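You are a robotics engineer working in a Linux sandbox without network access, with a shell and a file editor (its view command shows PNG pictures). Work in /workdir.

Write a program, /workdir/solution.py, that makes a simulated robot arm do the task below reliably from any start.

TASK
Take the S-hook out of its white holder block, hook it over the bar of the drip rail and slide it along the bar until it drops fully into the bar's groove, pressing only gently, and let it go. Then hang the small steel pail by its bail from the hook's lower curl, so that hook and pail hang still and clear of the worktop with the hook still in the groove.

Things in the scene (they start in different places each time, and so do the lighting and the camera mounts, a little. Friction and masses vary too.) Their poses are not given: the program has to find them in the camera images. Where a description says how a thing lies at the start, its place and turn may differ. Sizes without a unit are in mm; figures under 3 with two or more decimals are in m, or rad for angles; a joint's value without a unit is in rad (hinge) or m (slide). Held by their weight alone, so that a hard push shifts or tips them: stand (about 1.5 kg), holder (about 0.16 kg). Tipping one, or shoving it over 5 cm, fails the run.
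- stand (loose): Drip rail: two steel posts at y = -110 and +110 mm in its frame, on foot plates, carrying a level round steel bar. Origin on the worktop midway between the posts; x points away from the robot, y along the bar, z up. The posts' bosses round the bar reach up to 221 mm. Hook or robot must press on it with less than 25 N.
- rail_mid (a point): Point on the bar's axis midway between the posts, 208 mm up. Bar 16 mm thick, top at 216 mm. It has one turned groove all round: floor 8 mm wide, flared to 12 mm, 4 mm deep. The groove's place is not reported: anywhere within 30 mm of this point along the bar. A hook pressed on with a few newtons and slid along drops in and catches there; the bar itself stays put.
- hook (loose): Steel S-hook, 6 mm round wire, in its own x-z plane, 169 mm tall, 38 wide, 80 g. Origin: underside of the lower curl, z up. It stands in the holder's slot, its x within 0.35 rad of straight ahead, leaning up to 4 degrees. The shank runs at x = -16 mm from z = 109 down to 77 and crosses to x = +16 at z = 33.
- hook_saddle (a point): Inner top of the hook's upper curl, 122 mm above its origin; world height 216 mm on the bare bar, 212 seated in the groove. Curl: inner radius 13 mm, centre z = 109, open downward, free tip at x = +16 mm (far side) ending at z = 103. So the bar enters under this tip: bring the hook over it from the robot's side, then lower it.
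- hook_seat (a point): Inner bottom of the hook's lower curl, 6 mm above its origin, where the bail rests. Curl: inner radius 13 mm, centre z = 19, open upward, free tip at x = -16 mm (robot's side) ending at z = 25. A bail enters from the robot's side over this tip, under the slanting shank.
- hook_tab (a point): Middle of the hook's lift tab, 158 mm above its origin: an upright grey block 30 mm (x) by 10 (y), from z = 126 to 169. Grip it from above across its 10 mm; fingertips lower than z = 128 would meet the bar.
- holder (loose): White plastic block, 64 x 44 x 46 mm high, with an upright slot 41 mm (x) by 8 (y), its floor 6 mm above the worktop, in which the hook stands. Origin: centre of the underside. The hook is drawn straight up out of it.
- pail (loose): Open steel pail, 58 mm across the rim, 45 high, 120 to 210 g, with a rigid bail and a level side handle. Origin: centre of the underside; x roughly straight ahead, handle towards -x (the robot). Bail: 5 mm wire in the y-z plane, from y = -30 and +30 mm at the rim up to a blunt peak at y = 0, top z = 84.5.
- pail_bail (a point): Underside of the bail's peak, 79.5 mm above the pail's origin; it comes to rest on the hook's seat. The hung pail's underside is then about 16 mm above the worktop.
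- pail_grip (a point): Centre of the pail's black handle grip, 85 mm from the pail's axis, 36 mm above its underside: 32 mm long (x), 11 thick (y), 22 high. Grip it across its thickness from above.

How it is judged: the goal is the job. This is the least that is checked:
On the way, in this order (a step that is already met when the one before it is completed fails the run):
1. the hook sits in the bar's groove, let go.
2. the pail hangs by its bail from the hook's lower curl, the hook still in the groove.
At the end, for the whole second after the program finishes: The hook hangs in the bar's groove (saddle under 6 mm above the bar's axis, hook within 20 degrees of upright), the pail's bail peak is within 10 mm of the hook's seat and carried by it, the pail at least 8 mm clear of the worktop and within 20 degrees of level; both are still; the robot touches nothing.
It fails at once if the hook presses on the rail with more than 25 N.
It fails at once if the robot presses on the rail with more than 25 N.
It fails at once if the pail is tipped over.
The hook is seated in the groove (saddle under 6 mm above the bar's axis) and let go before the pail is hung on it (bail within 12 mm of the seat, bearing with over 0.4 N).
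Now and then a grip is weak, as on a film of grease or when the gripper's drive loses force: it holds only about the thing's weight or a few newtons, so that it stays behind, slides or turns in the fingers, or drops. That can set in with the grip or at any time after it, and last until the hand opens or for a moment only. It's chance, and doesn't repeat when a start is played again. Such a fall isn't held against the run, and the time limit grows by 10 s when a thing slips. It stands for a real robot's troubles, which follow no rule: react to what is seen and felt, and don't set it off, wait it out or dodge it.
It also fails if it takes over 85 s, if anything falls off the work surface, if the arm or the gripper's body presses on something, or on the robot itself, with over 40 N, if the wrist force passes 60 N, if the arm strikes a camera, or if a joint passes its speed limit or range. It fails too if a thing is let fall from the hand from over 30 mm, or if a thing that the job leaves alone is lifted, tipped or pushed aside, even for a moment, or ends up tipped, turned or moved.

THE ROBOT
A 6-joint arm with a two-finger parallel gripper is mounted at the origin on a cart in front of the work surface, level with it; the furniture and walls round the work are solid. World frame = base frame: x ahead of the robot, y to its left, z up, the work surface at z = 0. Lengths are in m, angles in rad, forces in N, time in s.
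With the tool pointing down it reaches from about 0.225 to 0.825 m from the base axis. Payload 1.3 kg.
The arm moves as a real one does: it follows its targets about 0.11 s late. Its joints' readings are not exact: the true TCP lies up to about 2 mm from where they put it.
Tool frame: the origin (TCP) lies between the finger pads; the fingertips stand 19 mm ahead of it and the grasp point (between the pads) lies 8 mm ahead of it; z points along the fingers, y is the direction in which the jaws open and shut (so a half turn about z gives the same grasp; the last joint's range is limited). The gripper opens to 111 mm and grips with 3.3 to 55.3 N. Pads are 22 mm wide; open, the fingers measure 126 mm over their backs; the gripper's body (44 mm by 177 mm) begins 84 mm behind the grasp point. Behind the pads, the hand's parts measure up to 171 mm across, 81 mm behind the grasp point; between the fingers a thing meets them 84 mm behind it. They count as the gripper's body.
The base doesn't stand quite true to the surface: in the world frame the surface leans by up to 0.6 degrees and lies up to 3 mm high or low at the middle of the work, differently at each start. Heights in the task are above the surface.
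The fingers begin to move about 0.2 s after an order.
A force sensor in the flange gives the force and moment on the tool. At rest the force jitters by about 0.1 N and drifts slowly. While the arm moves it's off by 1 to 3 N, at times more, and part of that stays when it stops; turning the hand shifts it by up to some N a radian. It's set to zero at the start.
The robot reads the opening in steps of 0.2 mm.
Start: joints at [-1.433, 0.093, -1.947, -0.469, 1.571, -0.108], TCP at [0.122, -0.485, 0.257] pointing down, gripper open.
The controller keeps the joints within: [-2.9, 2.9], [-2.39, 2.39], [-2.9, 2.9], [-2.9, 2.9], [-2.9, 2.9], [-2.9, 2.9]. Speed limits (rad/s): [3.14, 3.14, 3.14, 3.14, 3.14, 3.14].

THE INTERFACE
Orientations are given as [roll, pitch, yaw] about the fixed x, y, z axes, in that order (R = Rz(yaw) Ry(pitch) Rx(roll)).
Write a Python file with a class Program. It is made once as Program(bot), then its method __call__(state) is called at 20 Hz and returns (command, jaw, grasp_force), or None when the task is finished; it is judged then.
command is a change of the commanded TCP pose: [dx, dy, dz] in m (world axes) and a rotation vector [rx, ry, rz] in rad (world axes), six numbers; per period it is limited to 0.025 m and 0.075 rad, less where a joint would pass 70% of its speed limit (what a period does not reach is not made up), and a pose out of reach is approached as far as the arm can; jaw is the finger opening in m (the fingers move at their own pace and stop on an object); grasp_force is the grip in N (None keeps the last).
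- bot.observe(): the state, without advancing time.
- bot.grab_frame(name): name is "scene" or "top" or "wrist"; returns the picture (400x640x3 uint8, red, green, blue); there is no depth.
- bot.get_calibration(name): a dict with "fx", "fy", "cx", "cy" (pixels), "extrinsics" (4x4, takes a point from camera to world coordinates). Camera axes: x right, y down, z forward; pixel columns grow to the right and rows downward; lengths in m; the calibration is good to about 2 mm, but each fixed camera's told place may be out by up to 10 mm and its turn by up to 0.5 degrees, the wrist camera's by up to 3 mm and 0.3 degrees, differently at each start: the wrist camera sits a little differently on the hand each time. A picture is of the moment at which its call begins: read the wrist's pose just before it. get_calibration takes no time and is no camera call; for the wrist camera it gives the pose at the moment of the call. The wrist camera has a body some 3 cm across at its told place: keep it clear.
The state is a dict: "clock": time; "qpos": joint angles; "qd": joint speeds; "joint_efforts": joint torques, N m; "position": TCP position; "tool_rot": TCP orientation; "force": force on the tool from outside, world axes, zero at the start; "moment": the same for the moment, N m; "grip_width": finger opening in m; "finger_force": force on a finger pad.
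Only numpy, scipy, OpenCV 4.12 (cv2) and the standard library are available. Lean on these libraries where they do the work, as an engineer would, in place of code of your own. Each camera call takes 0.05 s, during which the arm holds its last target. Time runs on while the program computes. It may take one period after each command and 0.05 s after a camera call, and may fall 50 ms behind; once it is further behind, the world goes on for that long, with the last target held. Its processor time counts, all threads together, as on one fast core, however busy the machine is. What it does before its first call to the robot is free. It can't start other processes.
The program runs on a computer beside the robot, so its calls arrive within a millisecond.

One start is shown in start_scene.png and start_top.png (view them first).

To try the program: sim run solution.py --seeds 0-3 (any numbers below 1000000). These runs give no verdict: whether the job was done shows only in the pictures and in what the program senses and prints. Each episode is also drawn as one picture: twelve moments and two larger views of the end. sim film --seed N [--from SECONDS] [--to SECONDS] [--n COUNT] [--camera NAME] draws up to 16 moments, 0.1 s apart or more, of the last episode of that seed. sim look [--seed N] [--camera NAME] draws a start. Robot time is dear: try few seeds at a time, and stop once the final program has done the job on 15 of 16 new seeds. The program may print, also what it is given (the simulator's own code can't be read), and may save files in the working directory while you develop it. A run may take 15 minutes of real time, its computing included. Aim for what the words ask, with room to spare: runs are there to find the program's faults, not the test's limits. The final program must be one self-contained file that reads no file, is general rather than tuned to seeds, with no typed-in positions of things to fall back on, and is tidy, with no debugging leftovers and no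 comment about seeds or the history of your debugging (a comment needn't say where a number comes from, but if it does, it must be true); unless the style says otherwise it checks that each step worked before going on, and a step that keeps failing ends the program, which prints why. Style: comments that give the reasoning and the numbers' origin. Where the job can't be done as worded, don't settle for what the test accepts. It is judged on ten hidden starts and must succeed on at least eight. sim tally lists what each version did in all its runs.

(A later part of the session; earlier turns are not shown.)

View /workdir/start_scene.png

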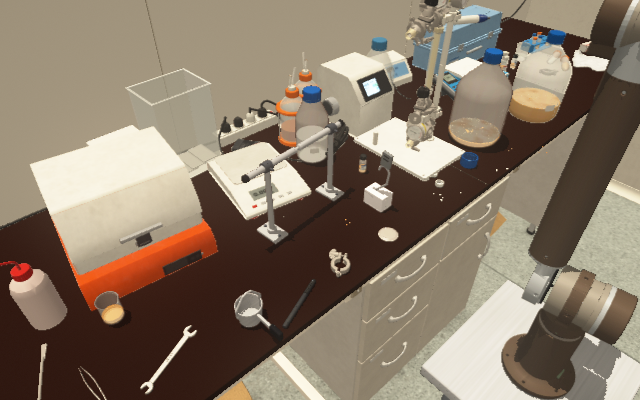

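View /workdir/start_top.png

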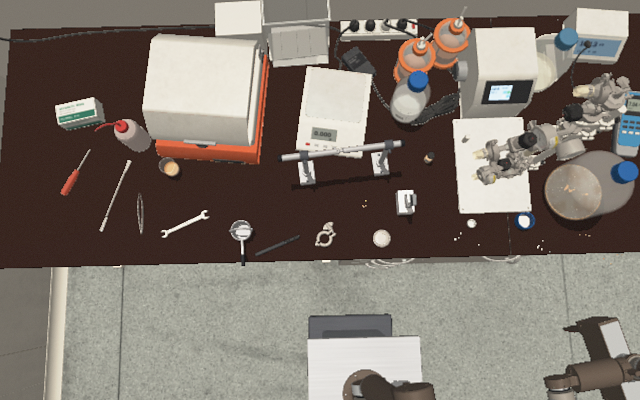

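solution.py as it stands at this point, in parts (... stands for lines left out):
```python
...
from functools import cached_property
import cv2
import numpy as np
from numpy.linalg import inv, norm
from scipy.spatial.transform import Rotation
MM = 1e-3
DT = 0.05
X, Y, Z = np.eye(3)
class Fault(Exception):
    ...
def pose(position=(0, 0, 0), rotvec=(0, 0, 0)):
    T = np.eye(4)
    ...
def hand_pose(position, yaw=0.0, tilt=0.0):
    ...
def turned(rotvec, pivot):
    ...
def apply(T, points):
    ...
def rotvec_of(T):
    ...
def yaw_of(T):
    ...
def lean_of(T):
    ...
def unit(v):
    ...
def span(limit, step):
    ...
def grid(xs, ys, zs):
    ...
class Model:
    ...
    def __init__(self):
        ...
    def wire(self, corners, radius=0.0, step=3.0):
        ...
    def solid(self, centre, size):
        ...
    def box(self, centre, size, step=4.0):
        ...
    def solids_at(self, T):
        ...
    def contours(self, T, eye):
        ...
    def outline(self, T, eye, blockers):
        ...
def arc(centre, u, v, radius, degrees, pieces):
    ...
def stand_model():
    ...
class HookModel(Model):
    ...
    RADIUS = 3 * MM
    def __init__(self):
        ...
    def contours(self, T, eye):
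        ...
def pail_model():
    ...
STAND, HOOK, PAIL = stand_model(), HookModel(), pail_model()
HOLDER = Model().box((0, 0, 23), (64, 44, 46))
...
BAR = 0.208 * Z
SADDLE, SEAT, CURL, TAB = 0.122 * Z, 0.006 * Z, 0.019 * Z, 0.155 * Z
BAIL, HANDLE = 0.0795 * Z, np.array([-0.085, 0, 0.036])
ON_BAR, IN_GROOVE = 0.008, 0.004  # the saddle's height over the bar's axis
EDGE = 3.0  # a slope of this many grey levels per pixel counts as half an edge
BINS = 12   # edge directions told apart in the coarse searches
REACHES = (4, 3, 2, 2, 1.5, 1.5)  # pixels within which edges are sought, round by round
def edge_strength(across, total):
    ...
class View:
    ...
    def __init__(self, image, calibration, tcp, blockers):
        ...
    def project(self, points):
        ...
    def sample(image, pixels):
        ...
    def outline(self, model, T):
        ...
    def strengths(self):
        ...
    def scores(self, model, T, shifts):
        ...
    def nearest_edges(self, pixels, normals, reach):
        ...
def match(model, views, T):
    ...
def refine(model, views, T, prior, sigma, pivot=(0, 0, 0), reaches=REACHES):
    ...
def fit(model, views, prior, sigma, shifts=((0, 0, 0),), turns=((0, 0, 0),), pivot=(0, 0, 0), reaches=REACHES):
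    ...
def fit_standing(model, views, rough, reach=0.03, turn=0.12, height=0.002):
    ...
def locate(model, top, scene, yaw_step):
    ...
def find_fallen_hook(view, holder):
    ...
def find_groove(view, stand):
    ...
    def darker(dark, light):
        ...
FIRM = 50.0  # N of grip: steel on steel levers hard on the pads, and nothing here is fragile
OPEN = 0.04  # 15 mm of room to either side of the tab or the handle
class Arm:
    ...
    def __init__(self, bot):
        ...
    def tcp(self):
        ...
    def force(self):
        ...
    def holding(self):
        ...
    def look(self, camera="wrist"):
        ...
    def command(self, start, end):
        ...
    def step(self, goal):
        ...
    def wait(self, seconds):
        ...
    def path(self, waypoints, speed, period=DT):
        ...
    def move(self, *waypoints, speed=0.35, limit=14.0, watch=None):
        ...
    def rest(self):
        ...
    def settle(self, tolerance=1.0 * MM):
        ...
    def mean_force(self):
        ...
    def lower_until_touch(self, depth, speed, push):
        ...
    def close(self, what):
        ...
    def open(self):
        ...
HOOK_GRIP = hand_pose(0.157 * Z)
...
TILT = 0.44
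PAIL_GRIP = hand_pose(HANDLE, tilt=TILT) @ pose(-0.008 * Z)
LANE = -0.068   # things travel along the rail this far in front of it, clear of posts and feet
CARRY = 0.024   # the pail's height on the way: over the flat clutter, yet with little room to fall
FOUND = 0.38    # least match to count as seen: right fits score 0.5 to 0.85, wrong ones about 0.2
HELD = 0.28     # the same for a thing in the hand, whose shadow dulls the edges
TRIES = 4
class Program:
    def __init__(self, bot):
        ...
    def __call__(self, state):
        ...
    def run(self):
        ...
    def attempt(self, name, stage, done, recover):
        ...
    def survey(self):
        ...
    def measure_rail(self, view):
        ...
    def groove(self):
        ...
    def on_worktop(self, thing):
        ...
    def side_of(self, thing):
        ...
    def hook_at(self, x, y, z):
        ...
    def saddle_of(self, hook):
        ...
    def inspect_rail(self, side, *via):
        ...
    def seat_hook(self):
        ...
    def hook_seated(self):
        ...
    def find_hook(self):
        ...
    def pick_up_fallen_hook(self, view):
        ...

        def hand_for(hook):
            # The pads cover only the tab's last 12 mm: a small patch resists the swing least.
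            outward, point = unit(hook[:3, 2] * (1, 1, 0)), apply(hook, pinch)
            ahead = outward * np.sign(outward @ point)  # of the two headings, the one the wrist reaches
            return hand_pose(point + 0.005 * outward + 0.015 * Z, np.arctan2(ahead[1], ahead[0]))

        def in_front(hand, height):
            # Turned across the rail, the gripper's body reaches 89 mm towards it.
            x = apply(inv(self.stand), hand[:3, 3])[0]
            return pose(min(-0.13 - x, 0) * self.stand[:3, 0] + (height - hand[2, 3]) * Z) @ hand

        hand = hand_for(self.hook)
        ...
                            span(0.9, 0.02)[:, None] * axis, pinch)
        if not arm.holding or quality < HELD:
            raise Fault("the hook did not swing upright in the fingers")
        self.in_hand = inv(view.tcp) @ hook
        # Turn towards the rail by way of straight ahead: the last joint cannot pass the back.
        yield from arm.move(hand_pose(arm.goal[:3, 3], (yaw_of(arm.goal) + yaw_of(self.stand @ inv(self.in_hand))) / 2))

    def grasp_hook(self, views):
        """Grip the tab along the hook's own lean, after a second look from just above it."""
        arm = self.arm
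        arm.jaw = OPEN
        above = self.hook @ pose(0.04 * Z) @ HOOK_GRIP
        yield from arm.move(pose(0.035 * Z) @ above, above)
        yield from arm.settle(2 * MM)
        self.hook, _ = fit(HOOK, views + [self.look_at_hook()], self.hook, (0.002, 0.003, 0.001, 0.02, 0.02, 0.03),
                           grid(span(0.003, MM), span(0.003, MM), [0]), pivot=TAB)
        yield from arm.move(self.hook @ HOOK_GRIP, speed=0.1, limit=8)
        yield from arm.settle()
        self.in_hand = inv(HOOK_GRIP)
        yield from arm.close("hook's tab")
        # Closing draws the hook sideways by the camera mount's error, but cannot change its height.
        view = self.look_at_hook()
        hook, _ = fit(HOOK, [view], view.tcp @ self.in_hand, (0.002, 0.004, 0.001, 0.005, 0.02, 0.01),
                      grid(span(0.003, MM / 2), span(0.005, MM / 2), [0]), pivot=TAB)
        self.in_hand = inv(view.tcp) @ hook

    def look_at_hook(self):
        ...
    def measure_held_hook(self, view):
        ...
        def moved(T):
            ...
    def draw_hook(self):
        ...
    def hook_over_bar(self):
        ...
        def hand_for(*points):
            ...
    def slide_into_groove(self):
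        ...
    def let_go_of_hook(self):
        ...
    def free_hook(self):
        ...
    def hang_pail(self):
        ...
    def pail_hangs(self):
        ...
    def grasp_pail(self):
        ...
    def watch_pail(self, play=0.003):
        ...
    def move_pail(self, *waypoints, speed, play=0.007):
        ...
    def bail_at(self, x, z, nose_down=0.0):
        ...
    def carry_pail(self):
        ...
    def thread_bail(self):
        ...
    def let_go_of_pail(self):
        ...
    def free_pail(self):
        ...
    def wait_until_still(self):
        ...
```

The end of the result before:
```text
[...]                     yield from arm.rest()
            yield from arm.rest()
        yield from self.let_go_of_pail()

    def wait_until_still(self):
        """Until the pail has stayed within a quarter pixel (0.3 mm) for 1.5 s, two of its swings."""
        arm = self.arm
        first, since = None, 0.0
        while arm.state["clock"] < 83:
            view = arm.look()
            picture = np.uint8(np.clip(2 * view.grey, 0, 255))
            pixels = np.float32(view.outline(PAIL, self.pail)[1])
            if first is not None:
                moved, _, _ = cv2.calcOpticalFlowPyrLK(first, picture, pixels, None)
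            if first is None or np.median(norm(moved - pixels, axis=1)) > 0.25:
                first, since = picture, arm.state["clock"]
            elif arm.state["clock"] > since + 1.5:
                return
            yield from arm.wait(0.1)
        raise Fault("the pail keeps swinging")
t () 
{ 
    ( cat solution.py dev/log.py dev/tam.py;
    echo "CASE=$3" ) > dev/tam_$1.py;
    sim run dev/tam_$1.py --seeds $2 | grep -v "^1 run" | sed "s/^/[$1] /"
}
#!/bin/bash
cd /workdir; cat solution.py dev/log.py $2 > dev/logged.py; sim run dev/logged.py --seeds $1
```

```bash
cd /workdir; cp solution.py dev/solution_before_fix.py; python3 - <<'E'
s=open('solution.py').read()
a=s.index("        def in_front(hand, height):")
b=s.index("    def grasp_hook(self, views):")
new='''        def in_front(hand, rise=0.0):
            # Turned across the rail, the gripper's body reaches 89 mm towards it.
            x = apply(inv(self.stand), hand[:3, 3])[0]
            return pose(min(-0.13 - x, 0) * self.stand[:3, 0] + rise * Z) @ hand

        hand = hand_for(self.hook)
        posts = apply(inv(hand) @ self.stand, [(0, -0.11, 0), (0, 0.11, 0)])
        x, y, _ = apply(inv(self.stand), hand[:3, 3])
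        if (np.abs(posts[:, :2]) < (0.034, 0.1)).all(1).any() or (x > -0.04 and abs(y) < 0.24):
            raise Fault("the fallen hook lies too close to the rail for the hand")
        # Over a flat hook the body passes under the bar, with 16 mm to spare.
        hover = pose((0.011 if flat else 0.025) * Z)
        arm.jaw = 0.05 if flat else 0.03
        yield from arm.move(in_front(hand, 0.25), in_front(hover @ hand), speed=0.25)
        yield from arm.move(hover @ hand, speed=0.08, limit=8)
        yield from arm.settle(2 * MM)
        self.hook, _ = fit(HOOK, [view, self.look_at_hook()], self.hook, (0.005, 0.004, 0.005, 0.03, 0.05, 0.03),
                           grid(span(0.008, MM), span(0.004, MM), span(0.005, MM)), pivot=TAB)
        yield from arm.move(pose(0.003 * Z) @ hand_for(self.hook), speed=0.06, limit=8)
        yield from arm.settle()
        yield from arm.lower_until_touch(0.004, 0.008, 1.5)
        self.in_hand = inv(arm.tcp) @ self.hook
        yield from arm.close("fallen hook's tab")
        self.hook_in = "hand"
        if flat:
            yield from arm.move(pose(0.008 * Z) @ arm.goal, speed=0.05, limit=8)
            yield from arm.move(in_front(arm.goal), speed=0.08, limit=8)
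        else:
            yield from arm.move(pose(0.06 * Z) @ arm.goal, speed=0.08, limit=8)
        yield from arm.move(self.stand @ pose((-0.13, np.clip(y, -0.15, 0.15), 0.27)) @ inv(self.stand)[:0].shape and None, speed=0.15)
        for arm.grip in np.geomspace(16, 3.3, 40):  # slowly, so that it sinks rather than swings
            yield from arm.wait(DT)
        yield from arm.wait(0.5)
        arm.grip = FIRM
        yield from arm.wait(0.4)
        # The pads have squared the tab and let it turn only about their axis; friction stops it short of upright.
        view = arm.look()
        axis = X if flat else Y
        along = np.sign((self.in_hand[:3, :3] @ axis)[1]) * Y
        upright = pose(apply(self.in_hand, pinch) * (1, 0, 1))
        upright[:3, :3] = np.transpose([along, np.cross(-Z, along), -Z] if flat else [np.cross(along, -Z), along, -Z])
        hook, quality = fit(HOOK, [view], view.tcp @ upright @ pose(-pinch), (0.004, 0.004, 0.004, *(0.02 + 0.3 * axis)),
                            grid(span(0.005, MM), span(0.005, MM), span(0.006, 2 * MM)),
                            span(0.9, 0.02)[:, None] * axis, pinch)
        if not arm.holding or quality < FOUND:
            raise Fault("the hook did not swing upright in the fingers")
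        self.in_hand = inv(view.tcp) @ hook
        # Turn towards the rail by way of straight ahead: the last joint cannot pass the back.
        yield from arm.move(hand_pose(arm.goal[:3, 3], (yaw_of(arm.goal) + yaw_of(self.stand @ inv(self.in_hand))) / 2))

'''
new=new.replace("        yield from arm.move(self.stand @ pose((-0.13, np.clip(y, -0.15, 0.15), 0.27)) @ inv(self.stand)[:0].shape and None, speed=0.15)\n",
"""        # Up, and to where the dark worktop is the background.
        yield from arm.move(in_front(arm.goal, 0.27 - arm.goal[2, 3]),
                            hand_pose(apply(self.stand, (-0.13, y, 0.27)), yaw_of(arm.goal)), speed=0.15)
""")
open('solution.py','w').write(s[:a]+new+s[b:])
E
cat dev/tam.py; . dev/t.sh; t drop 11 "('hook_over_bar',0.6,0.04,3.3,0.4)" & t slotdrop 10 "('draw_hook',0.5,0.013,3.3,0.5)"; wait
```

```text

_Q=Program
class Program(_Q):
    on=None;over=False;t0=None
    def tamper(self,st,r,names):
        if self.over: return r
        c,jaw,grip=r
        if self.on is None and jaw==0:
            stage,delay=CASE[0],CASE[1]
            if stage in names:
                if self.t0 is None: self.t0=st['clock']
                if (delay(self) if callable(delay) else st['clock']-self.t0>=delay): self.on=st['clock'];print('tamper at',self.on)
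        if self.on is not None:
            if jaw>0 or st['clock']-self.on>CASE[4]: self.over=True;return r
            return c,CASE[2],CASE[3]
        return r
bx=lambda x:lambda s:apply(inv(s.hook)@s.arm.tcp@s.in_hand,BAIL)[0]>x
[slotdrop] seed 10: ran (27.36 s, 1.11 s of it while the program computed)
[slotdrop]   peaks (forces smoothed over 0.04 s; joint_speed as a share of its limit): {'wrist_N': 4.25, 'joint_speed': 0.51}
[slotdrop]   printed:
[slotdrop]     tamper at 8.5167
[slotdrop]     At 8.8 s, trying to seat the hook: the hook slides in the fingers.
[slotdrop]     At 24.9 s, trying to seat the hook: the hook lies too far across the hand to be hung.
[slotdrop]     At 25.3 s, trying to seat the hook: the hook lies too far across the hand to be hung.
[slotdrop]     At 25.7 s, trying to seat the hook: the hook lies too far across the hand to be hung.
[slotdrop]     Stopped: could not seat the hook in 4 tries.
[slotdrop]     log 2069.55
[slotdrop] seed 10 drawn, picture: /workdir/pics/film_54_10.png
[drop] seed 11: ran (66.78 s, 3.43 s of it while the program computed)
[drop]   peaks (forces smoothed over 0.04 s; joint_speed as a share of its limit): {'wrist_N': 5.0, 'joint_speed': 0.51}
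[drop]   printed:
[drop]     tamper at 10.2167
[drop]     At 11.4 s, trying to seat the hook: the hook has slipped out of the fingers.
[drop]     Done: the hook hangs in the groove and carries the pail.
[drop]     log 2222.05
[drop] seed 11 drawn, picture: /workdir/pics/film_55_11.png
```

View /workdir/pics/film_54_10.png

View /workdir/pics/film_55_11.png

```bash
cd /workdir/dev; cat u.py log.py sm.py
```

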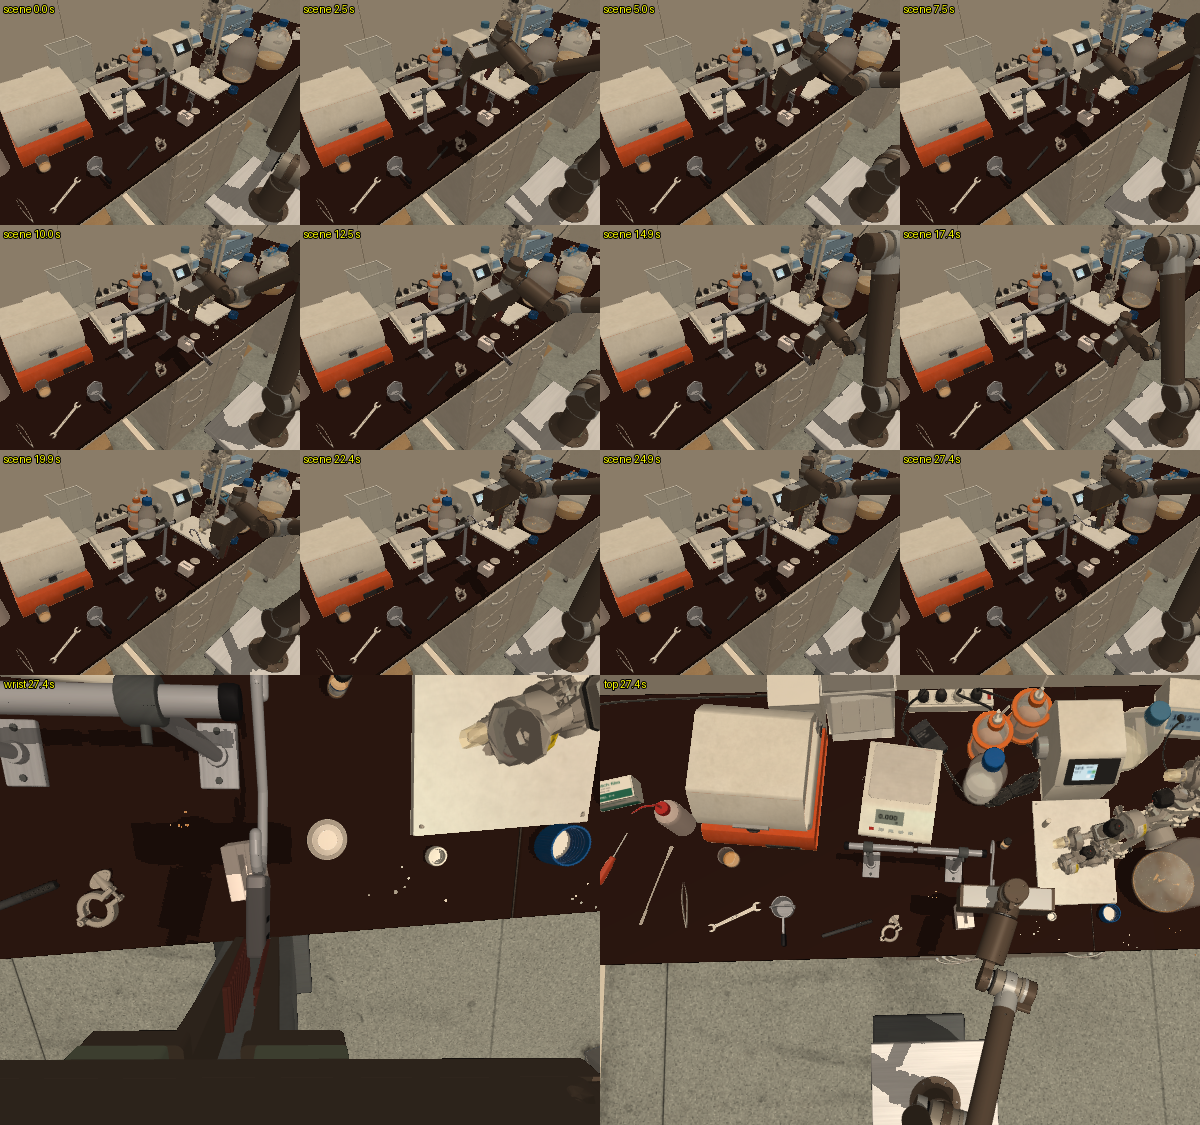

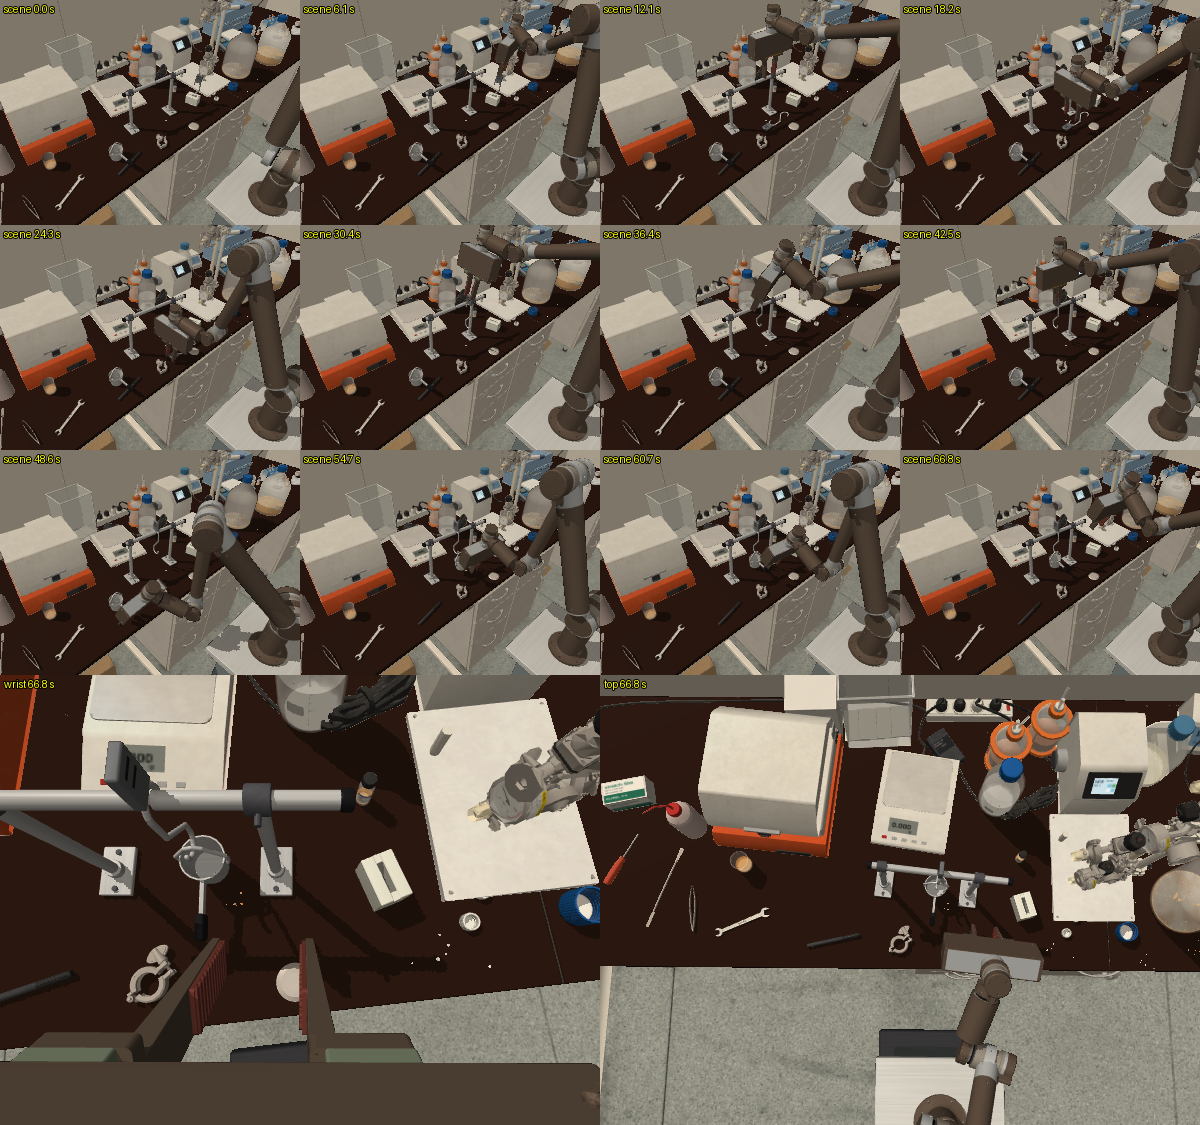

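```text
import pickle,glob,cv2,numpy as np
def proj(c,P):
    E=np.array(c['extrinsics']);q=(P-E[:3,3])@E[:3,:3]
    return np.stack([c['fx']*q[...,0]/q[...,2]+c['cx'],c['fy']*q[...,1]/q[...,2]+c['cy']],-1)
def rect(c,im,z,x0,x1,y0,y1,res):
    X,Y=np.meshgrid(np.arange(x1,x0,-res),np.arange(y1,y0,-res),indexing='ij')
    uv=proj(c,np.stack([X,Y,0*X+z],-1)).astype('float32')
    return cv2.remap(im,uv[...,0],uv[...,1],cv2.INTER_CUBIC)
def gam(im): return (255*(im/255.)**0.6).astype('uint8')
def draw(view,items,scale=3,crop=None):
    im=cv2.resize(gam(view.image),None,fx=scale,fy=scale,interpolation=cv2.INTER_CUBIC)
    allp=[]
    for m,T in items:
        px=view.outline(m,T)[1]; allp.append(px)
        for p in px: cv2.circle(im,tuple(np.rint(((p+.5)*scale-.5)*8).astype(int)),8,(0,255,0),-1,cv2.LINE_AA,3)
    if crop:
        a=np.vstack(allp); c=(a.min(0)+a.max(0))/2*scale if len(a) else (0,0)
        im=cv2.getRectSubPix(im,crop,(float(round(c[0])),float(round(c[1]))))
    return im[...,::-1]
def sheet(ims,n,name):
    ims=list(ims)
    while len(ims)%n: ims.append(ims[0]*0)
    cv2.imwrite(name,np.vstack([np.hstack(ims[i:i+n]) for i in range(0,len(ims),n)]))
def load(k=-1):
    return pickle.load(open(sorted(glob.glob('/workdir/data/run_*'))[k] if isinstance(k,int) else glob.glob(f'/workdir/data/run_*{k}*')[0],'rb'))
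def plot(t,series,name,W=1900,h=170):
    ims=[]
    for lab,Yv in series:
        Yv=np.array(Yv).reshape(len(t),-1);im=np.full((h,W,3),255,'uint8');lo,hi=Yv.min(),Yv.max()+1e-9
        fx=lambda a:(a-t[0])/(t[-1]-t[0])*(W-1);fy=lambda a:h-5-(a-lo)/(hi-lo)*(h-10)
        for s in range(int(t[0]),int(t[-1])+1):
            cv2.line(im,(int(fx(s)),0),(int(fx(s)),h),(225,225,225));cv2.putText(im,str(s),(int(fx(s)),h-2),0,.35,(90,90,90))
        cv2.line(im,(0,int(fy(0))),(W,int(fy(0))),(180,180,180))
        for k in range(Yv.shape[1]):
            cv2.polylines(im,[np.c_[fx(t),fy(Yv[:,k])].astype('i4')],False,[(0,0,255),(0,160,0),(255,0,0),(0,160,200),(200,0,200),(0,0,0)][k],1,cv2.LINE_AA)
        cv2.putText(im,f'{lab} {lo:.3f}..{hi:.3f}',(3,14),0,.5,(0,0,0));cv2.line(im,(0,h-1),(W,h-1),(0,0,0));ims.append(im)
    cv2.imwrite(name,np.vstack(ims))
def show(L,t0,t1,name):
    S=[s for s in L['steps'] if t0<=s[0]['clock']<=t1];g=lambda k:np.array([s[0][k] for s in S]);t=g('clock')
    G=np.array([s[2][:3,3] for s in S]);Gd=np.vstack([G[:1]]*3+[G[:-3]])
    plot(t,[('pos',(g('position')-g('position')[-1])*1e3),('err',np.clip((g('position')-Gd)*1e3,-8,8)),('F',g('force')-g('force')[0]),('M',g('moment')-g('moment')[0]),('qd',np.clip(g('qd'),-.1,.1)),('tau',g('joint_efforts')-g('joint_efforts')[-1]),('grip',np.c_[np.minimum(g('grip_width')*1e3,55),g('finger_force')])],name)
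import sys; sys.path.insert(0,'/workdir')
np.set_printoptions(precision=1,suppress=True,linewidth=170)
def mkview(L,n,bl=None):
    import solution as S
    v=L['views'][n];im=cv2.imdecode(v[4],1);w=S.View(im,v[3],v[2],list(bl or v[1]));w.image=im;return w
def fits(L,skip=()):
    for f in L['fits']:
        if f[1] not in skip: print(f'{f[0]:5.1f} {f[1]:20s} {f[2]:6s} {str(f[3]):14s} q={f[5]:.2f}',f[6])
def slide(L,every=2):
    import solution as S
    st=[s for s in L['steps'] if 'slide_into_groove' in s[3]];z=np.mean([s[0]['force'] for s in st[1:5]],0)
    for s in st[4::every]:
        T=S.pose(s[0]['position'],S.Rotation.from_euler('xyz',s[0]['tool_rot']).as_rotvec());G=S.inv(s[4])
        print(round(s[0]['clock'],2),S.apply(G@s[2]@s[5],S.SADDLE)*1e3,S.apply(G@T@s[5],S.SADDLE)*1e3,(s[0]['force']-z)@s[4][:3,:3])
def phases(L):
    last=None;o=[]
    for s in L['steps']:
        n=[x for x in s[3] if x not in('run','attempt','seat_hook','hang_pail')][:1]
        if n!=last: o.append(f"{s[0]['clock']:.1f} {n[0] if n else ''}");last=n
    print(' | '.join(o))
def overlay(L,sel,name,scale=3,crop=(480,480),n=4):
    import solution as S
    o=[]
    for f in L['fits']:
        if sel(f):
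            im=draw(mkview(L,f[3][-1],f[7]),[(getattr(S,f[2]),f[4])],scale,crop).copy();cv2.putText(im,f'{f[0]:.1f} {f[1]} {f[5]:.2f}',(3,16),0,.55,(0,255,255));o.append(im)
    sheet(o,n,name)
def thread(L):
    import solution as S
    H=[f for f in L['fits'] if f[1]=='thread_bail']
    if not H: return
    H=S.inv(H[-1][4])
    o=[]
    for s in L['steps']:
        if 'thread_bail' in s[3]:
            T=S.pose(s[0]['position'],S.Rotation.from_euler('xyz',s[0]['tool_rot']).as_rotvec());o.append(S.apply(H@T@s[5],S.BAIL)*1e3)
    o=np.array(o);print('pass',*[o[np.argmax(o[:,0]>x)] for x in(-30,-21,-16,-8)],'end',o[-1])

import pickle,time,sys
np.set_printoptions(precision=1,suppress=True,linewidth=170)
LOG={'views':[],'steps':[],'fits':[]}
VERB=0
_vi=View.__init__
def _v(self,image,cal,tcp,bl):
    _vi(self,image,cal,tcp,bl);self.n=len(LOG['views']);LOG['views'].append((CUR[0].arm.state['clock'],list(bl),tcp,cal,image))
View.__init__=_v
CUR=[None]
NAMES={id(STAND):'STAND',id(HOOK):'HOOK',id(PAIL):'PAIL',id(HOLDER):'HOLDER'}
def _wrap(f):
    def g(model,views,*a,**k):
        r=f(model,views,*a,**k);fr=sys._getframe(1)
        if fr.f_code.co_name=='fit_standing': fr=fr.f_back
        who=fr.f_code.co_name
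        if who not in('<genexpr>','locate','fit'):
            P=CUR[0];T=r[0];name=NAMES.get(id(model),'?')
            rel=(HOOK_GRIP@inv(views[-1].tcp)@T if 'held_hook' in who else PAIL_GRIP@inv(views[-1].tcp)@T if 'watch_pail' in who else inv(P.groove)@T@pose(SADDLE if name=='HOOK' else BAIL) if P.groove_y is not None and name in('HOOK','PAIL') else T)
            LOG['fits'].append((P.arm.state['clock'],who,name,[v.n for v in views],T,r[1],np.r_[rel[:3,3]*1e3,np.degrees(rotvec_of(rel))],list(views[-1].blockers)))
        return r
    return g
fit=_wrap(fit);refine=_wrap(refine)
_P=Program
class Program(_P):
    def __init__(self,bot):
        super().__init__(bot);CUR[0]=self
        for v in LOG.values(): v.clear()
    def tamper(self,st,r,names): return r
    def __call__(self,st):
        try: r=super().__call__(st)
        except Exception:
            import traceback;print(traceback.format_exc());r=None
        g=self.steps;names=[]
        while g is not None and hasattr(g,'gi_code'): names.append(g.gi_code.co_name);g=g.gi_yieldfrom
        if r is not None: r=self.tamper(st,r,names)
        LOG['steps'].append((st,r,self.arm.goal.copy(),names,None if self.groove_y is None else self.groove.copy(),None if self.in_hand is None else self.in_hand.copy()))
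        if r is None:
            LOG['views']=[(*v[:4],cv2.imencode('.jpg',v[4],[cv2.IMWRITE_JPEG_QUALITY,97,cv2.IMWRITE_JPEG_SAMPLING_FACTOR,cv2.IMWRITE_JPEG_SAMPLING_FACTOR_444])[1]) for v in LOG['views']]
            n=f'/workdir/data/run_{time.time():.2f}.pkl';pickle.dump(LOG,open(n,'wb'));print('log',n[-11:-4])
        return r
from u import *
import solution as S
for k in sys.argv[1:]:
    L=load(int(k) if k[0]=='-' else k);print('==',k,'end',round(L['steps'][-1][0]['clock'],1))
    st=[s for s in L['steps'] if 'slide_into_groove' in s[3]]
    if st:
        z=np.mean([s[0]['force'] for s in st[1:5]],0);o=[]
        for s in st[4:]:
            T=S.pose(s[0]['position'],S.Rotation.from_euler('xyz',s[0]['tool_rot']).as_rotvec());o.append(np.r_[S.apply(S.inv(s[4])@T@s[5],S.SADDLE)*1e3,s[0]['force']-z])
        o=np.array(o);c=o[(o[:,5]>1)&(abs(o[:,1])>8)];print(' crest',np.median(c[:,2]).round(1) if len(c) else None,'end',o[-1,:3],'Fmax',np.linalg.norm(o[:,3:],axis=1).max().round(1),'t',len(o)/20,end=' ')
    thread(L)
    q={}
    for f in L['fits']: q.setdefault(f[1]+f[2][:3],[]).append(f[5])
    print(' minq',{k[:9]+k[-3:]:round(float(min(v)),2) for k,v in q.items()})
    F=[f for f in L['fits'] if f[1] in('inspect_rail','let_go_of_pail')][-2:];print(' final',*[f[6] for f in F])
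    Q=np.array([s[0]['qpos'] for s in L['steps']]);w=[s[0]['clock'] for s in L['steps'] if s[1] is not None and s[1][1]==0 and s[0]['grip_width']<.012 and s[0]['finger_force']<30]
    W=np.array([f[6][4] for f in L['fits'] if f[1]=='watch_pail'] or [0])
    print(' qmin',Q[:,2:4].min(0).round(2).tolist(),'weak',w[:1]+w[-1:],'pailpitch',W.min().round(1),W.max().round(1))
```

```bash
cd /workdir/dev; python3 - <<'E'
from u import *
import solution as S
L=load('2069.55');phases(L);fits(L,('find_fallen_hook',))
overlay(L,lambda f:f[1]=='pick_up_fallen_hook','/workdir/pics/o.png',2,(800,800),2)
for s in L['steps'][::4]:
    if 17<s[0]['clock']<25: print(round(s[0]['clock'],2),s[1][2] if s[1] else 0,round(s[0]['finger_force'],1),round(s[0]['grip_width']*1e3,1),np.array(s[0]['moment'])*1e3,np.array(s[0]['position'])*1e3)
E
```

View /workdir/pics/o.png

```text
0.0 survey | 3.9 find_hook | 4.8 grasp_hook | 8.0 draw_hook | 8.8 free_hook | 11.5 find_hook | 12.6 pick_up_fallen_hook | 24.9 free_hook | 26.1 
  3.9 survey               STAND  [2]            q=0.77 [604.8  42.4  -0.2   0.1   0.3  -4.9]
  4.8 find_hook            HOLDER [3]            q=0.73 [472.1 -90.1  -0.1   0.2   0.3   3.8]
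  4.8 find_hook            HOOK   [3]            q=0.66 [-131.4 -144.8  -80.8    0.9   -5.6    8.6]
  6.5 grasp_hook           HOOK   [3, 4]         q=0.67 [-131.3 -145.1  -81.1    1.    -5.4    8.2]
  8.0 grasp_hook           HOOK   [5]            q=0.60 [-131.7 -144.1  -80.8    0.9   -5.5    7.8]
  8.8 measure_held_hook    HOOK   [6]            q=0.30 [-2.7  1.5  0.2 -0.   0.7  0.3]
  8.8 measure_held_hook    HOOK   [6]            q=0.57 [ -4.2   2.1 -19.4   0.1  -0.8   0. ]
 12.6 find_hook            HOLDER [7]            q=0.72 [465.5 -87.1  -0.1   0.2   0.3   4.5]
 12.6 find_hook            HOOK   [7]            q=0.19 [-150.  -137.8  -82.7   -2.4  -12.     9.8]
 15.5 pick_up_fallen_hook  HOOK   [7, 8]         q=0.61 [-232.7 -154.7 -197.1    2.9 -108.7    7.7]
 24.3 pick_up_fallen_hook  HOOK   [9]            q=0.50 [ -95.6 -155.6   14.     4.7  -52.7    7.2]
17.09 50.0 0.0 30.1 [76.8 24.7 85. ] [312.4 -93.7  23.4]
17.29 50.0 0.0 30.1 [75.6 32.6 73.1] [312.4 -93.8  23.3]
17.49 50.0 49.4 9.3 [ 22.5 -60.2  94.6] [312.  -95.1  23.5]
17.69 50.0 15.8 9.7 [60.4 29.8 88.1] [311.8 -95.1  23.4]
17.89 50.0 2.4 9.9 [63.6 17.3 69.4] [310.2 -93.5  25.4]
18.09 50.0 50.0 9.1 [37.2 78.2 66.2] [307.9 -92.5  38.6]
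18.29 50.0 50.0 9.1 [85.1 99.7 90.8] [307.7 -92.3  54.3]
18.49 50.0 50.0 9.1 [85.7 77.3 81.7] [307.7 -92.2  69.8]
18.69 50.0 50.0 9.1 [102.   94.8  89.6] [308.4 -92.3  79.3]
18.89 50.0 50.0 9.1 [68.1 85.6 50.7] [310.6 -93.1  82.4]
19.09 50.0 50.0 9.1 [ 89.3  86.9 102.3] [310.9 -93.2  95.6]
19.29 50.0 50.0 9.1 [61.4 98.8 85.5] [311.2 -93.3 123.9]
19.49 50.0 50.0 9.1 [97.7 93.3 85.6] [311.  -93.2 153.5]
19.69 50.0 50.0 9.1 [89.2 86.7 96. ] [310.8 -93.1 183.2]
19.89 50.0 50.0 9.1 [82.3 75.5 87.9] [310.7 -93.  212.9]
20.09 50.0 50.0 9.1 [ 86.1 114.5  77. ] [310.8 -93.1 242.5]
20.29 50.0 50.0 9.1 [ 88.9 178.6  73.5] [319.2 -94.4 266. ]
20.49 50.0 50.0 9.1 [ 69.7 118.9  78.7] [344.  -97.1 269.5]
20.69 50.0 50.0 9.1 [ 77.1 102.4 109.2] [ 373.7 -101.   269.8]
20.89 50.0 50.0 9.1 [ 76.8  78.4 105.8] [ 403.4 -104.9  269.9]
21.09 50.0 50.0 9.1 [73.8 81.6 60.9] [ 433.1 -108.8  270.1]
21.29 50.0 50.0 9.1 [90.2 34.  81.2] [ 456.  -111.9  270.3]
21.49 14.755729948819052 15.4 9.7 [110.5  82.7  73.3] [ 461.5 -112.7  270.1]
21.69 12.549953882764965 13.1 9.7 [69.8 86.2 76.6] [ 462.5 -113.1  270.6]
21.89 10.673910610036122 11.1 9.7 [  -7.4 -148.9   40.8] [ 463.6 -110.3  270.2]
22.09 9.078309671520522 9.5 9.9 [   8.9 -164.7   35.1] [ 463.6 -110.5  270.3]
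22.29 7.721228845080625 8.0 9.9 [  25.8 -166.7   59.8] [ 463.6 -110.5  270.3]
22.49 6.567012696772196 6.8 9.9 [  16.9 -156.7   58.4] [ 463.6 -110.4  270.3]
22.69 5.585335783311692 5.8 9.9 [  14.4 -141.4   64.1] [ 463.6 -110.4  270.3]
22.89 4.750405892724315 4.9 9.9 [  24.3 -134.6   66.7] [ 463.7 -110.3  270.3]
23.09 4.040286389415554 4.2 9.9 [  32.2 -125.6   57.9] [ 463.7 -110.3  270.3]
23.29 3.436319859214169 3.6 9.9 [  25.7 -119.2   65. ] [ 463.7 -110.2  270.4]
23.49 3.3 3.3 9.9 [  30.1 -117.5   47.1] [ 463.7 -110.2  270.3]
23.69 3.3 3.3 9.9 [  29.1 -114.2   71.1] [ 463.7 -110.2  270.4]
23.89 50.0 3.3 9.9 [  47.4 -113.9   75.4] [ 463.7 -110.2  270.4]
24.09 50.0 50.0 9.1 [  33.4 -138.2   53.4] [ 463.6 -110.2  270.3]
24.29 50.0 50.0 9.1 [  22.6 -133.2   63.8] [ 463.7 -110.3  270.3]
24.61 50.0 50.0 9.1 [  87.5 -161.4   77.4] [ 463.6 -110.3  270.3]
24.81 50.0 50.0 9.1 [167.3  86.4 105.8] [ 463.6 -108.9  270.1]
```

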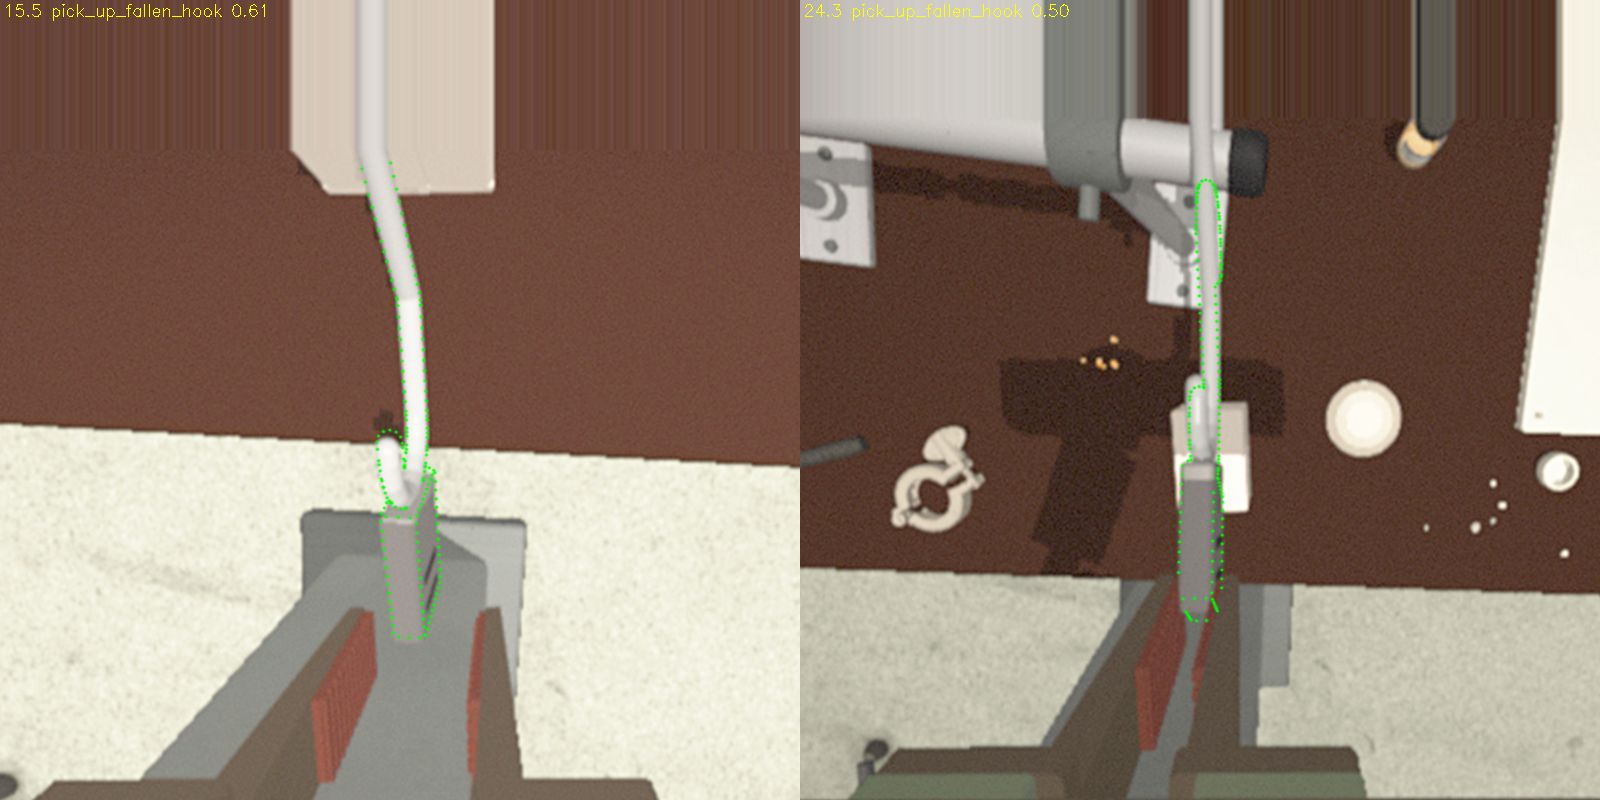

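```bash
cd /workdir; python3 - <<'E'
s=open('solution.py').read()
def rep(a,b):
    global s
    assert s.count(a)==1,a
    s=s.replace(a,b)
rep('''            # Turned across the rail, the gripper's body reaches 89 mm towards it.
            x = apply(inv(self.stand), hand[:3, 3])[0]
            return pose(min(-0.13 - x, 0) * self.stand[:3, 0] + rise * Z) @ hand
''','''            # Clear of the rail by 30 mm: the gripper's body, which reaches out 89 mm, and the hook's far end.
            x, end = (inv(self.stand) @ hand)[0, 3], (inv(self.stand) @ hand @ self.in_hand)[0, 3]
            return pose(min(-0.13 - x, -0.05 - end, 0) * self.stand[:3, 0] + rise * Z) @ hand
''')
rep('''        hand = hand_for(self.hook)
        posts''','''        hand = hand_for(self.hook)
        self.in_hand = inv(hand) @ self.hook
        posts''')
rep('''            yield from arm.move(in_front(arm.goal), speed=0.08, limit=8)
        else:
            yield from arm.move(pose(0.06 * Z) @ arm.goal, speed=0.08, limit=8)
        # Up, and to where the dark worktop is the background.
        yield from arm.move(in_front(arm.goal, 0.27 - arm.goal[2, 3]),
                            hand_pose(apply(self.stand, (-0.13, y, 0.27)), yaw_of(arm.goal)), speed=0.15)
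''','''        else:
            yield from arm.move(pose(0.06 * Z) @ arm.goal, speed=0.08, limit=8)
        yield from arm.move(in_front(arm.goal), speed=0.08, limit=8)
        yield from arm.move(pose((0.27 - arm.goal[2, 3]) * Z) @ arm.goal, speed=0.15)
''')
rep('''        yield from arm.move(pose(0.008 * Z) @ arm.goal, speed=0.05, limit=8)
        else:
            yield from arm.move(pose(0.06 * Z) @ arm.goal, speed=0.08, limit=8)
'''.lstrip(' '),'''XX''')
rep('''        if flat:
            XX''','''        yield from arm.move(pose((0.008 if flat else 0.06) * Z) @ arm.goal, speed=0.06, limit=8)
''')
rep('''        yield from arm.wait(0.4)
        # The pads''','''        yield from arm.wait(0.4)
        # Measure it against the dark worktop.
        yield from arm.move(hand_pose(apply(self.stand, (-0.13, y, 0.27)), yaw_of(arm.goal)), speed=0.2, limit=8)
        yield from arm.rest()
        # The pads''')
rep('''arm.move(in_front(hand, 0.25), in_front(hover @ hand)''','''arm.move(pose(0.25 * Z) @ in_front(hand), in_front(hover @ hand)''')
rep("def in_front(hand, rise=0.0):","def in_front(hand):")
rep(" * self.stand[:3, 0] + rise * Z) @ hand"," * self.stand[:3, 0]) @ hand")
open('solution.py','w').write(s)
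E
sed -n '/def pick_up_fallen_hook/,/def grasp_hook/p' solution.py
. dev/t.sh; t drop 12 "('hook_over_bar',0.6,0.04,3.3,0.4)" & t slotdrop 10 "('draw_hook',0.5,0.013,3.3,0.5)"; wait
```

```text
    def pick_up_fallen_hook(self, view):
        """Pinch the tab's end, lift, and ease the grip so that the hook's weight swings it upright."""
        arm = self.arm
        flat = abs(self.hook[2, 1]) > 0.7
        pinch = np.array([0 if flat else 0.011 * np.sign(self.hook[2, 0]), 0, 0.163])  # the uppermost 8 mm

        def hand_for(hook):
            # The pads cover only the tab's last 12 mm: a small patch resists the swing least.
            outward, point = unit(hook[:3, 2] * (1, 1, 0)), apply(hook, pinch)
            ahead = outward * np.sign(outward @ point)  # of the two headings, the one the wrist reaches
            return hand_pose(point + 0.005 * outward + 0.015 * Z, np.arctan2(ahead[1], ahead[0]))

        def in_front(hand):
            # Clear of the rail by 30 mm: the gripper's body, which reaches out 89 mm, and the hook's far end.
            x, end = (inv(self.stand) @ hand)[0, 3], (inv(self.stand) @ hand @ self.in_hand)[0, 3]
            return pose(min(-0.13 - x, -0.05 - end, 0) * self.stand[:3, 0]) @ hand

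        hand = hand_for(self.hook)
        self.in_hand = inv(hand) @ self.hook
        posts = apply(inv(hand) @ self.stand, [(0, -0.11, 0), (0, 0.11, 0)])
        x, y, _ = apply(inv(self.stand), hand[:3, 3])
        if (np.abs(posts[:, :2]) < (0.034, 0.1)).all(1).any() or (x > -0.04 and abs(y) < 0.24):
            raise Fault("the fallen hook lies too close to the rail for the hand")
        # Over a flat hook the body passes under the bar, with 16 mm to spare.
        hover = pose((0.011 if flat else 0.025) * Z)
        arm.jaw = 0.05 if flat else 0.03
        yield from arm.move(pose(0.25 * Z) @ in_front(hand), in_front(hover @ hand), speed=0.25)
        yield from arm.move(hover @ hand, speed=0.08, limit=8)
        yield from arm.settle(2 * MM)
        self.hook, _ = fit(HOOK, [view, self.look_at_hook()], self.hook, (0.005, 0.004, 0.005, 0.03, 0.05, 0.03),
                           grid(span(0.008, MM), span(0.004, MM), span(0.005, MM)), pivot=TAB)
        yield from arm.move(pose(0.003 * Z) @ hand_for(self.hook), speed=0.06, limit=8)
        yield from arm.settle()
        yield from arm.lower_until_touch(0.004, 0.008, 1.5)
        self.in_hand = inv(arm.tcp) @ self.hook
        yield from arm.close("fallen hook's tab")
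        self.hook_in = "hand"
        yield from arm.move(pose((0.008 if flat else 0.06) * Z) @ arm.goal, speed=0.06, limit=8)
        yield from arm.move(in_front(arm.goal), speed=0.08, limit=8)
        yield from arm.move(pose((0.27 - arm.goal[2, 3]) * Z) @ arm.goal, speed=0.15)
        for arm.grip in np.geomspace(16, 3.3, 40):  # slowly, so that it sinks rather than swings
            yield from arm.wait(DT)
        yield from arm.wait(0.5)
        arm.grip = FIRM
        yield from arm.wait(0.4)
        # Measure it against the dark worktop.
        yield from arm.move(hand_pose(apply(self.stand, (-0.13, y, 0.27)), yaw_of(arm.goal)), speed=0.2, limit=8)
        yield from arm.rest()
        # The pads have squared the tab and let it turn only about their axis; friction stops it short of upright.
        view = arm.look()
        axis = X if flat else Y
        along = np.sign((self.in_hand[:3, :3] @ axis)[1]) * Y
        upright = pose(apply(self.in_hand, pinch) * (1, 0, 1))
        upright[:3, :3] = np.transpose([along, np.cross(-Z, along), -Z] if flat else [np.cross(along, -Z), along, -Z])
        hook, quality = fit(HOOK, [view], view.tcp @ upright @ pose(-pinch), (0.004, 0.004, 0.004, *(0.02 + 0.3 * axis)),
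                            grid(span(0.005, MM), span(0.005, MM), span(0.006, 2 * MM)),
                            span(0.9, 0.02)[:, None] * axis, pinch)
        if not arm.holding or quality < FOUND:
            raise Fault("the hook did not swing upright in the fingers")
        self.in_hand = inv(view.tcp) @ hook
        # Turn towards the rail by way of straight ahead: the last joint cannot pass the back.
        yield from arm.move(hand_pose(arm.goal[:3, 3], (yaw_of(arm.goal) + yaw_of(self.stand @ inv(self.in_hand))) / 2))

    def grasp_hook(self, views):
[slotdrop] seed 10: ran (62.38 s, 2.17 s of it while the program computed)
[slotdrop]   peaks (forces smoothed over 0.04 s; joint_speed as a share of its limit): {'wrist_N': 5.61, 'joint_speed': 0.53}
[slotdrop]   printed:
[slotdrop]     tamper at 9.05
[slotdrop]     At 9.3 s, trying to seat the hook: the hook slides in the fingers.
[slotdrop]     Done: the hook hangs in the groove and carries the pail.
[slotdrop]     log 2410.92
[slotdrop] seed 10 drawn, picture: /workdir/pics/film_56_10.png
[drop] seed 12: ran (64.68 s, 3.32 s of it while the program computed)
[drop]   peaks (forces smoothed over 0.04 s; joint_speed as a share of its limit): {'wrist_N': 8.05, 'joint_speed': 0.51}
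[drop]   printed:
[drop]     tamper at 10.1917
[drop]     At 11.8 s, trying to seat the hook: the hook has slipped out of the fingers.
[drop]     Done: the hook hangs in the groove and carries the pail.
[drop]     log 2421.55
[drop] seed 12 drawn, picture: /workdir/pics/film_57_12.png
```

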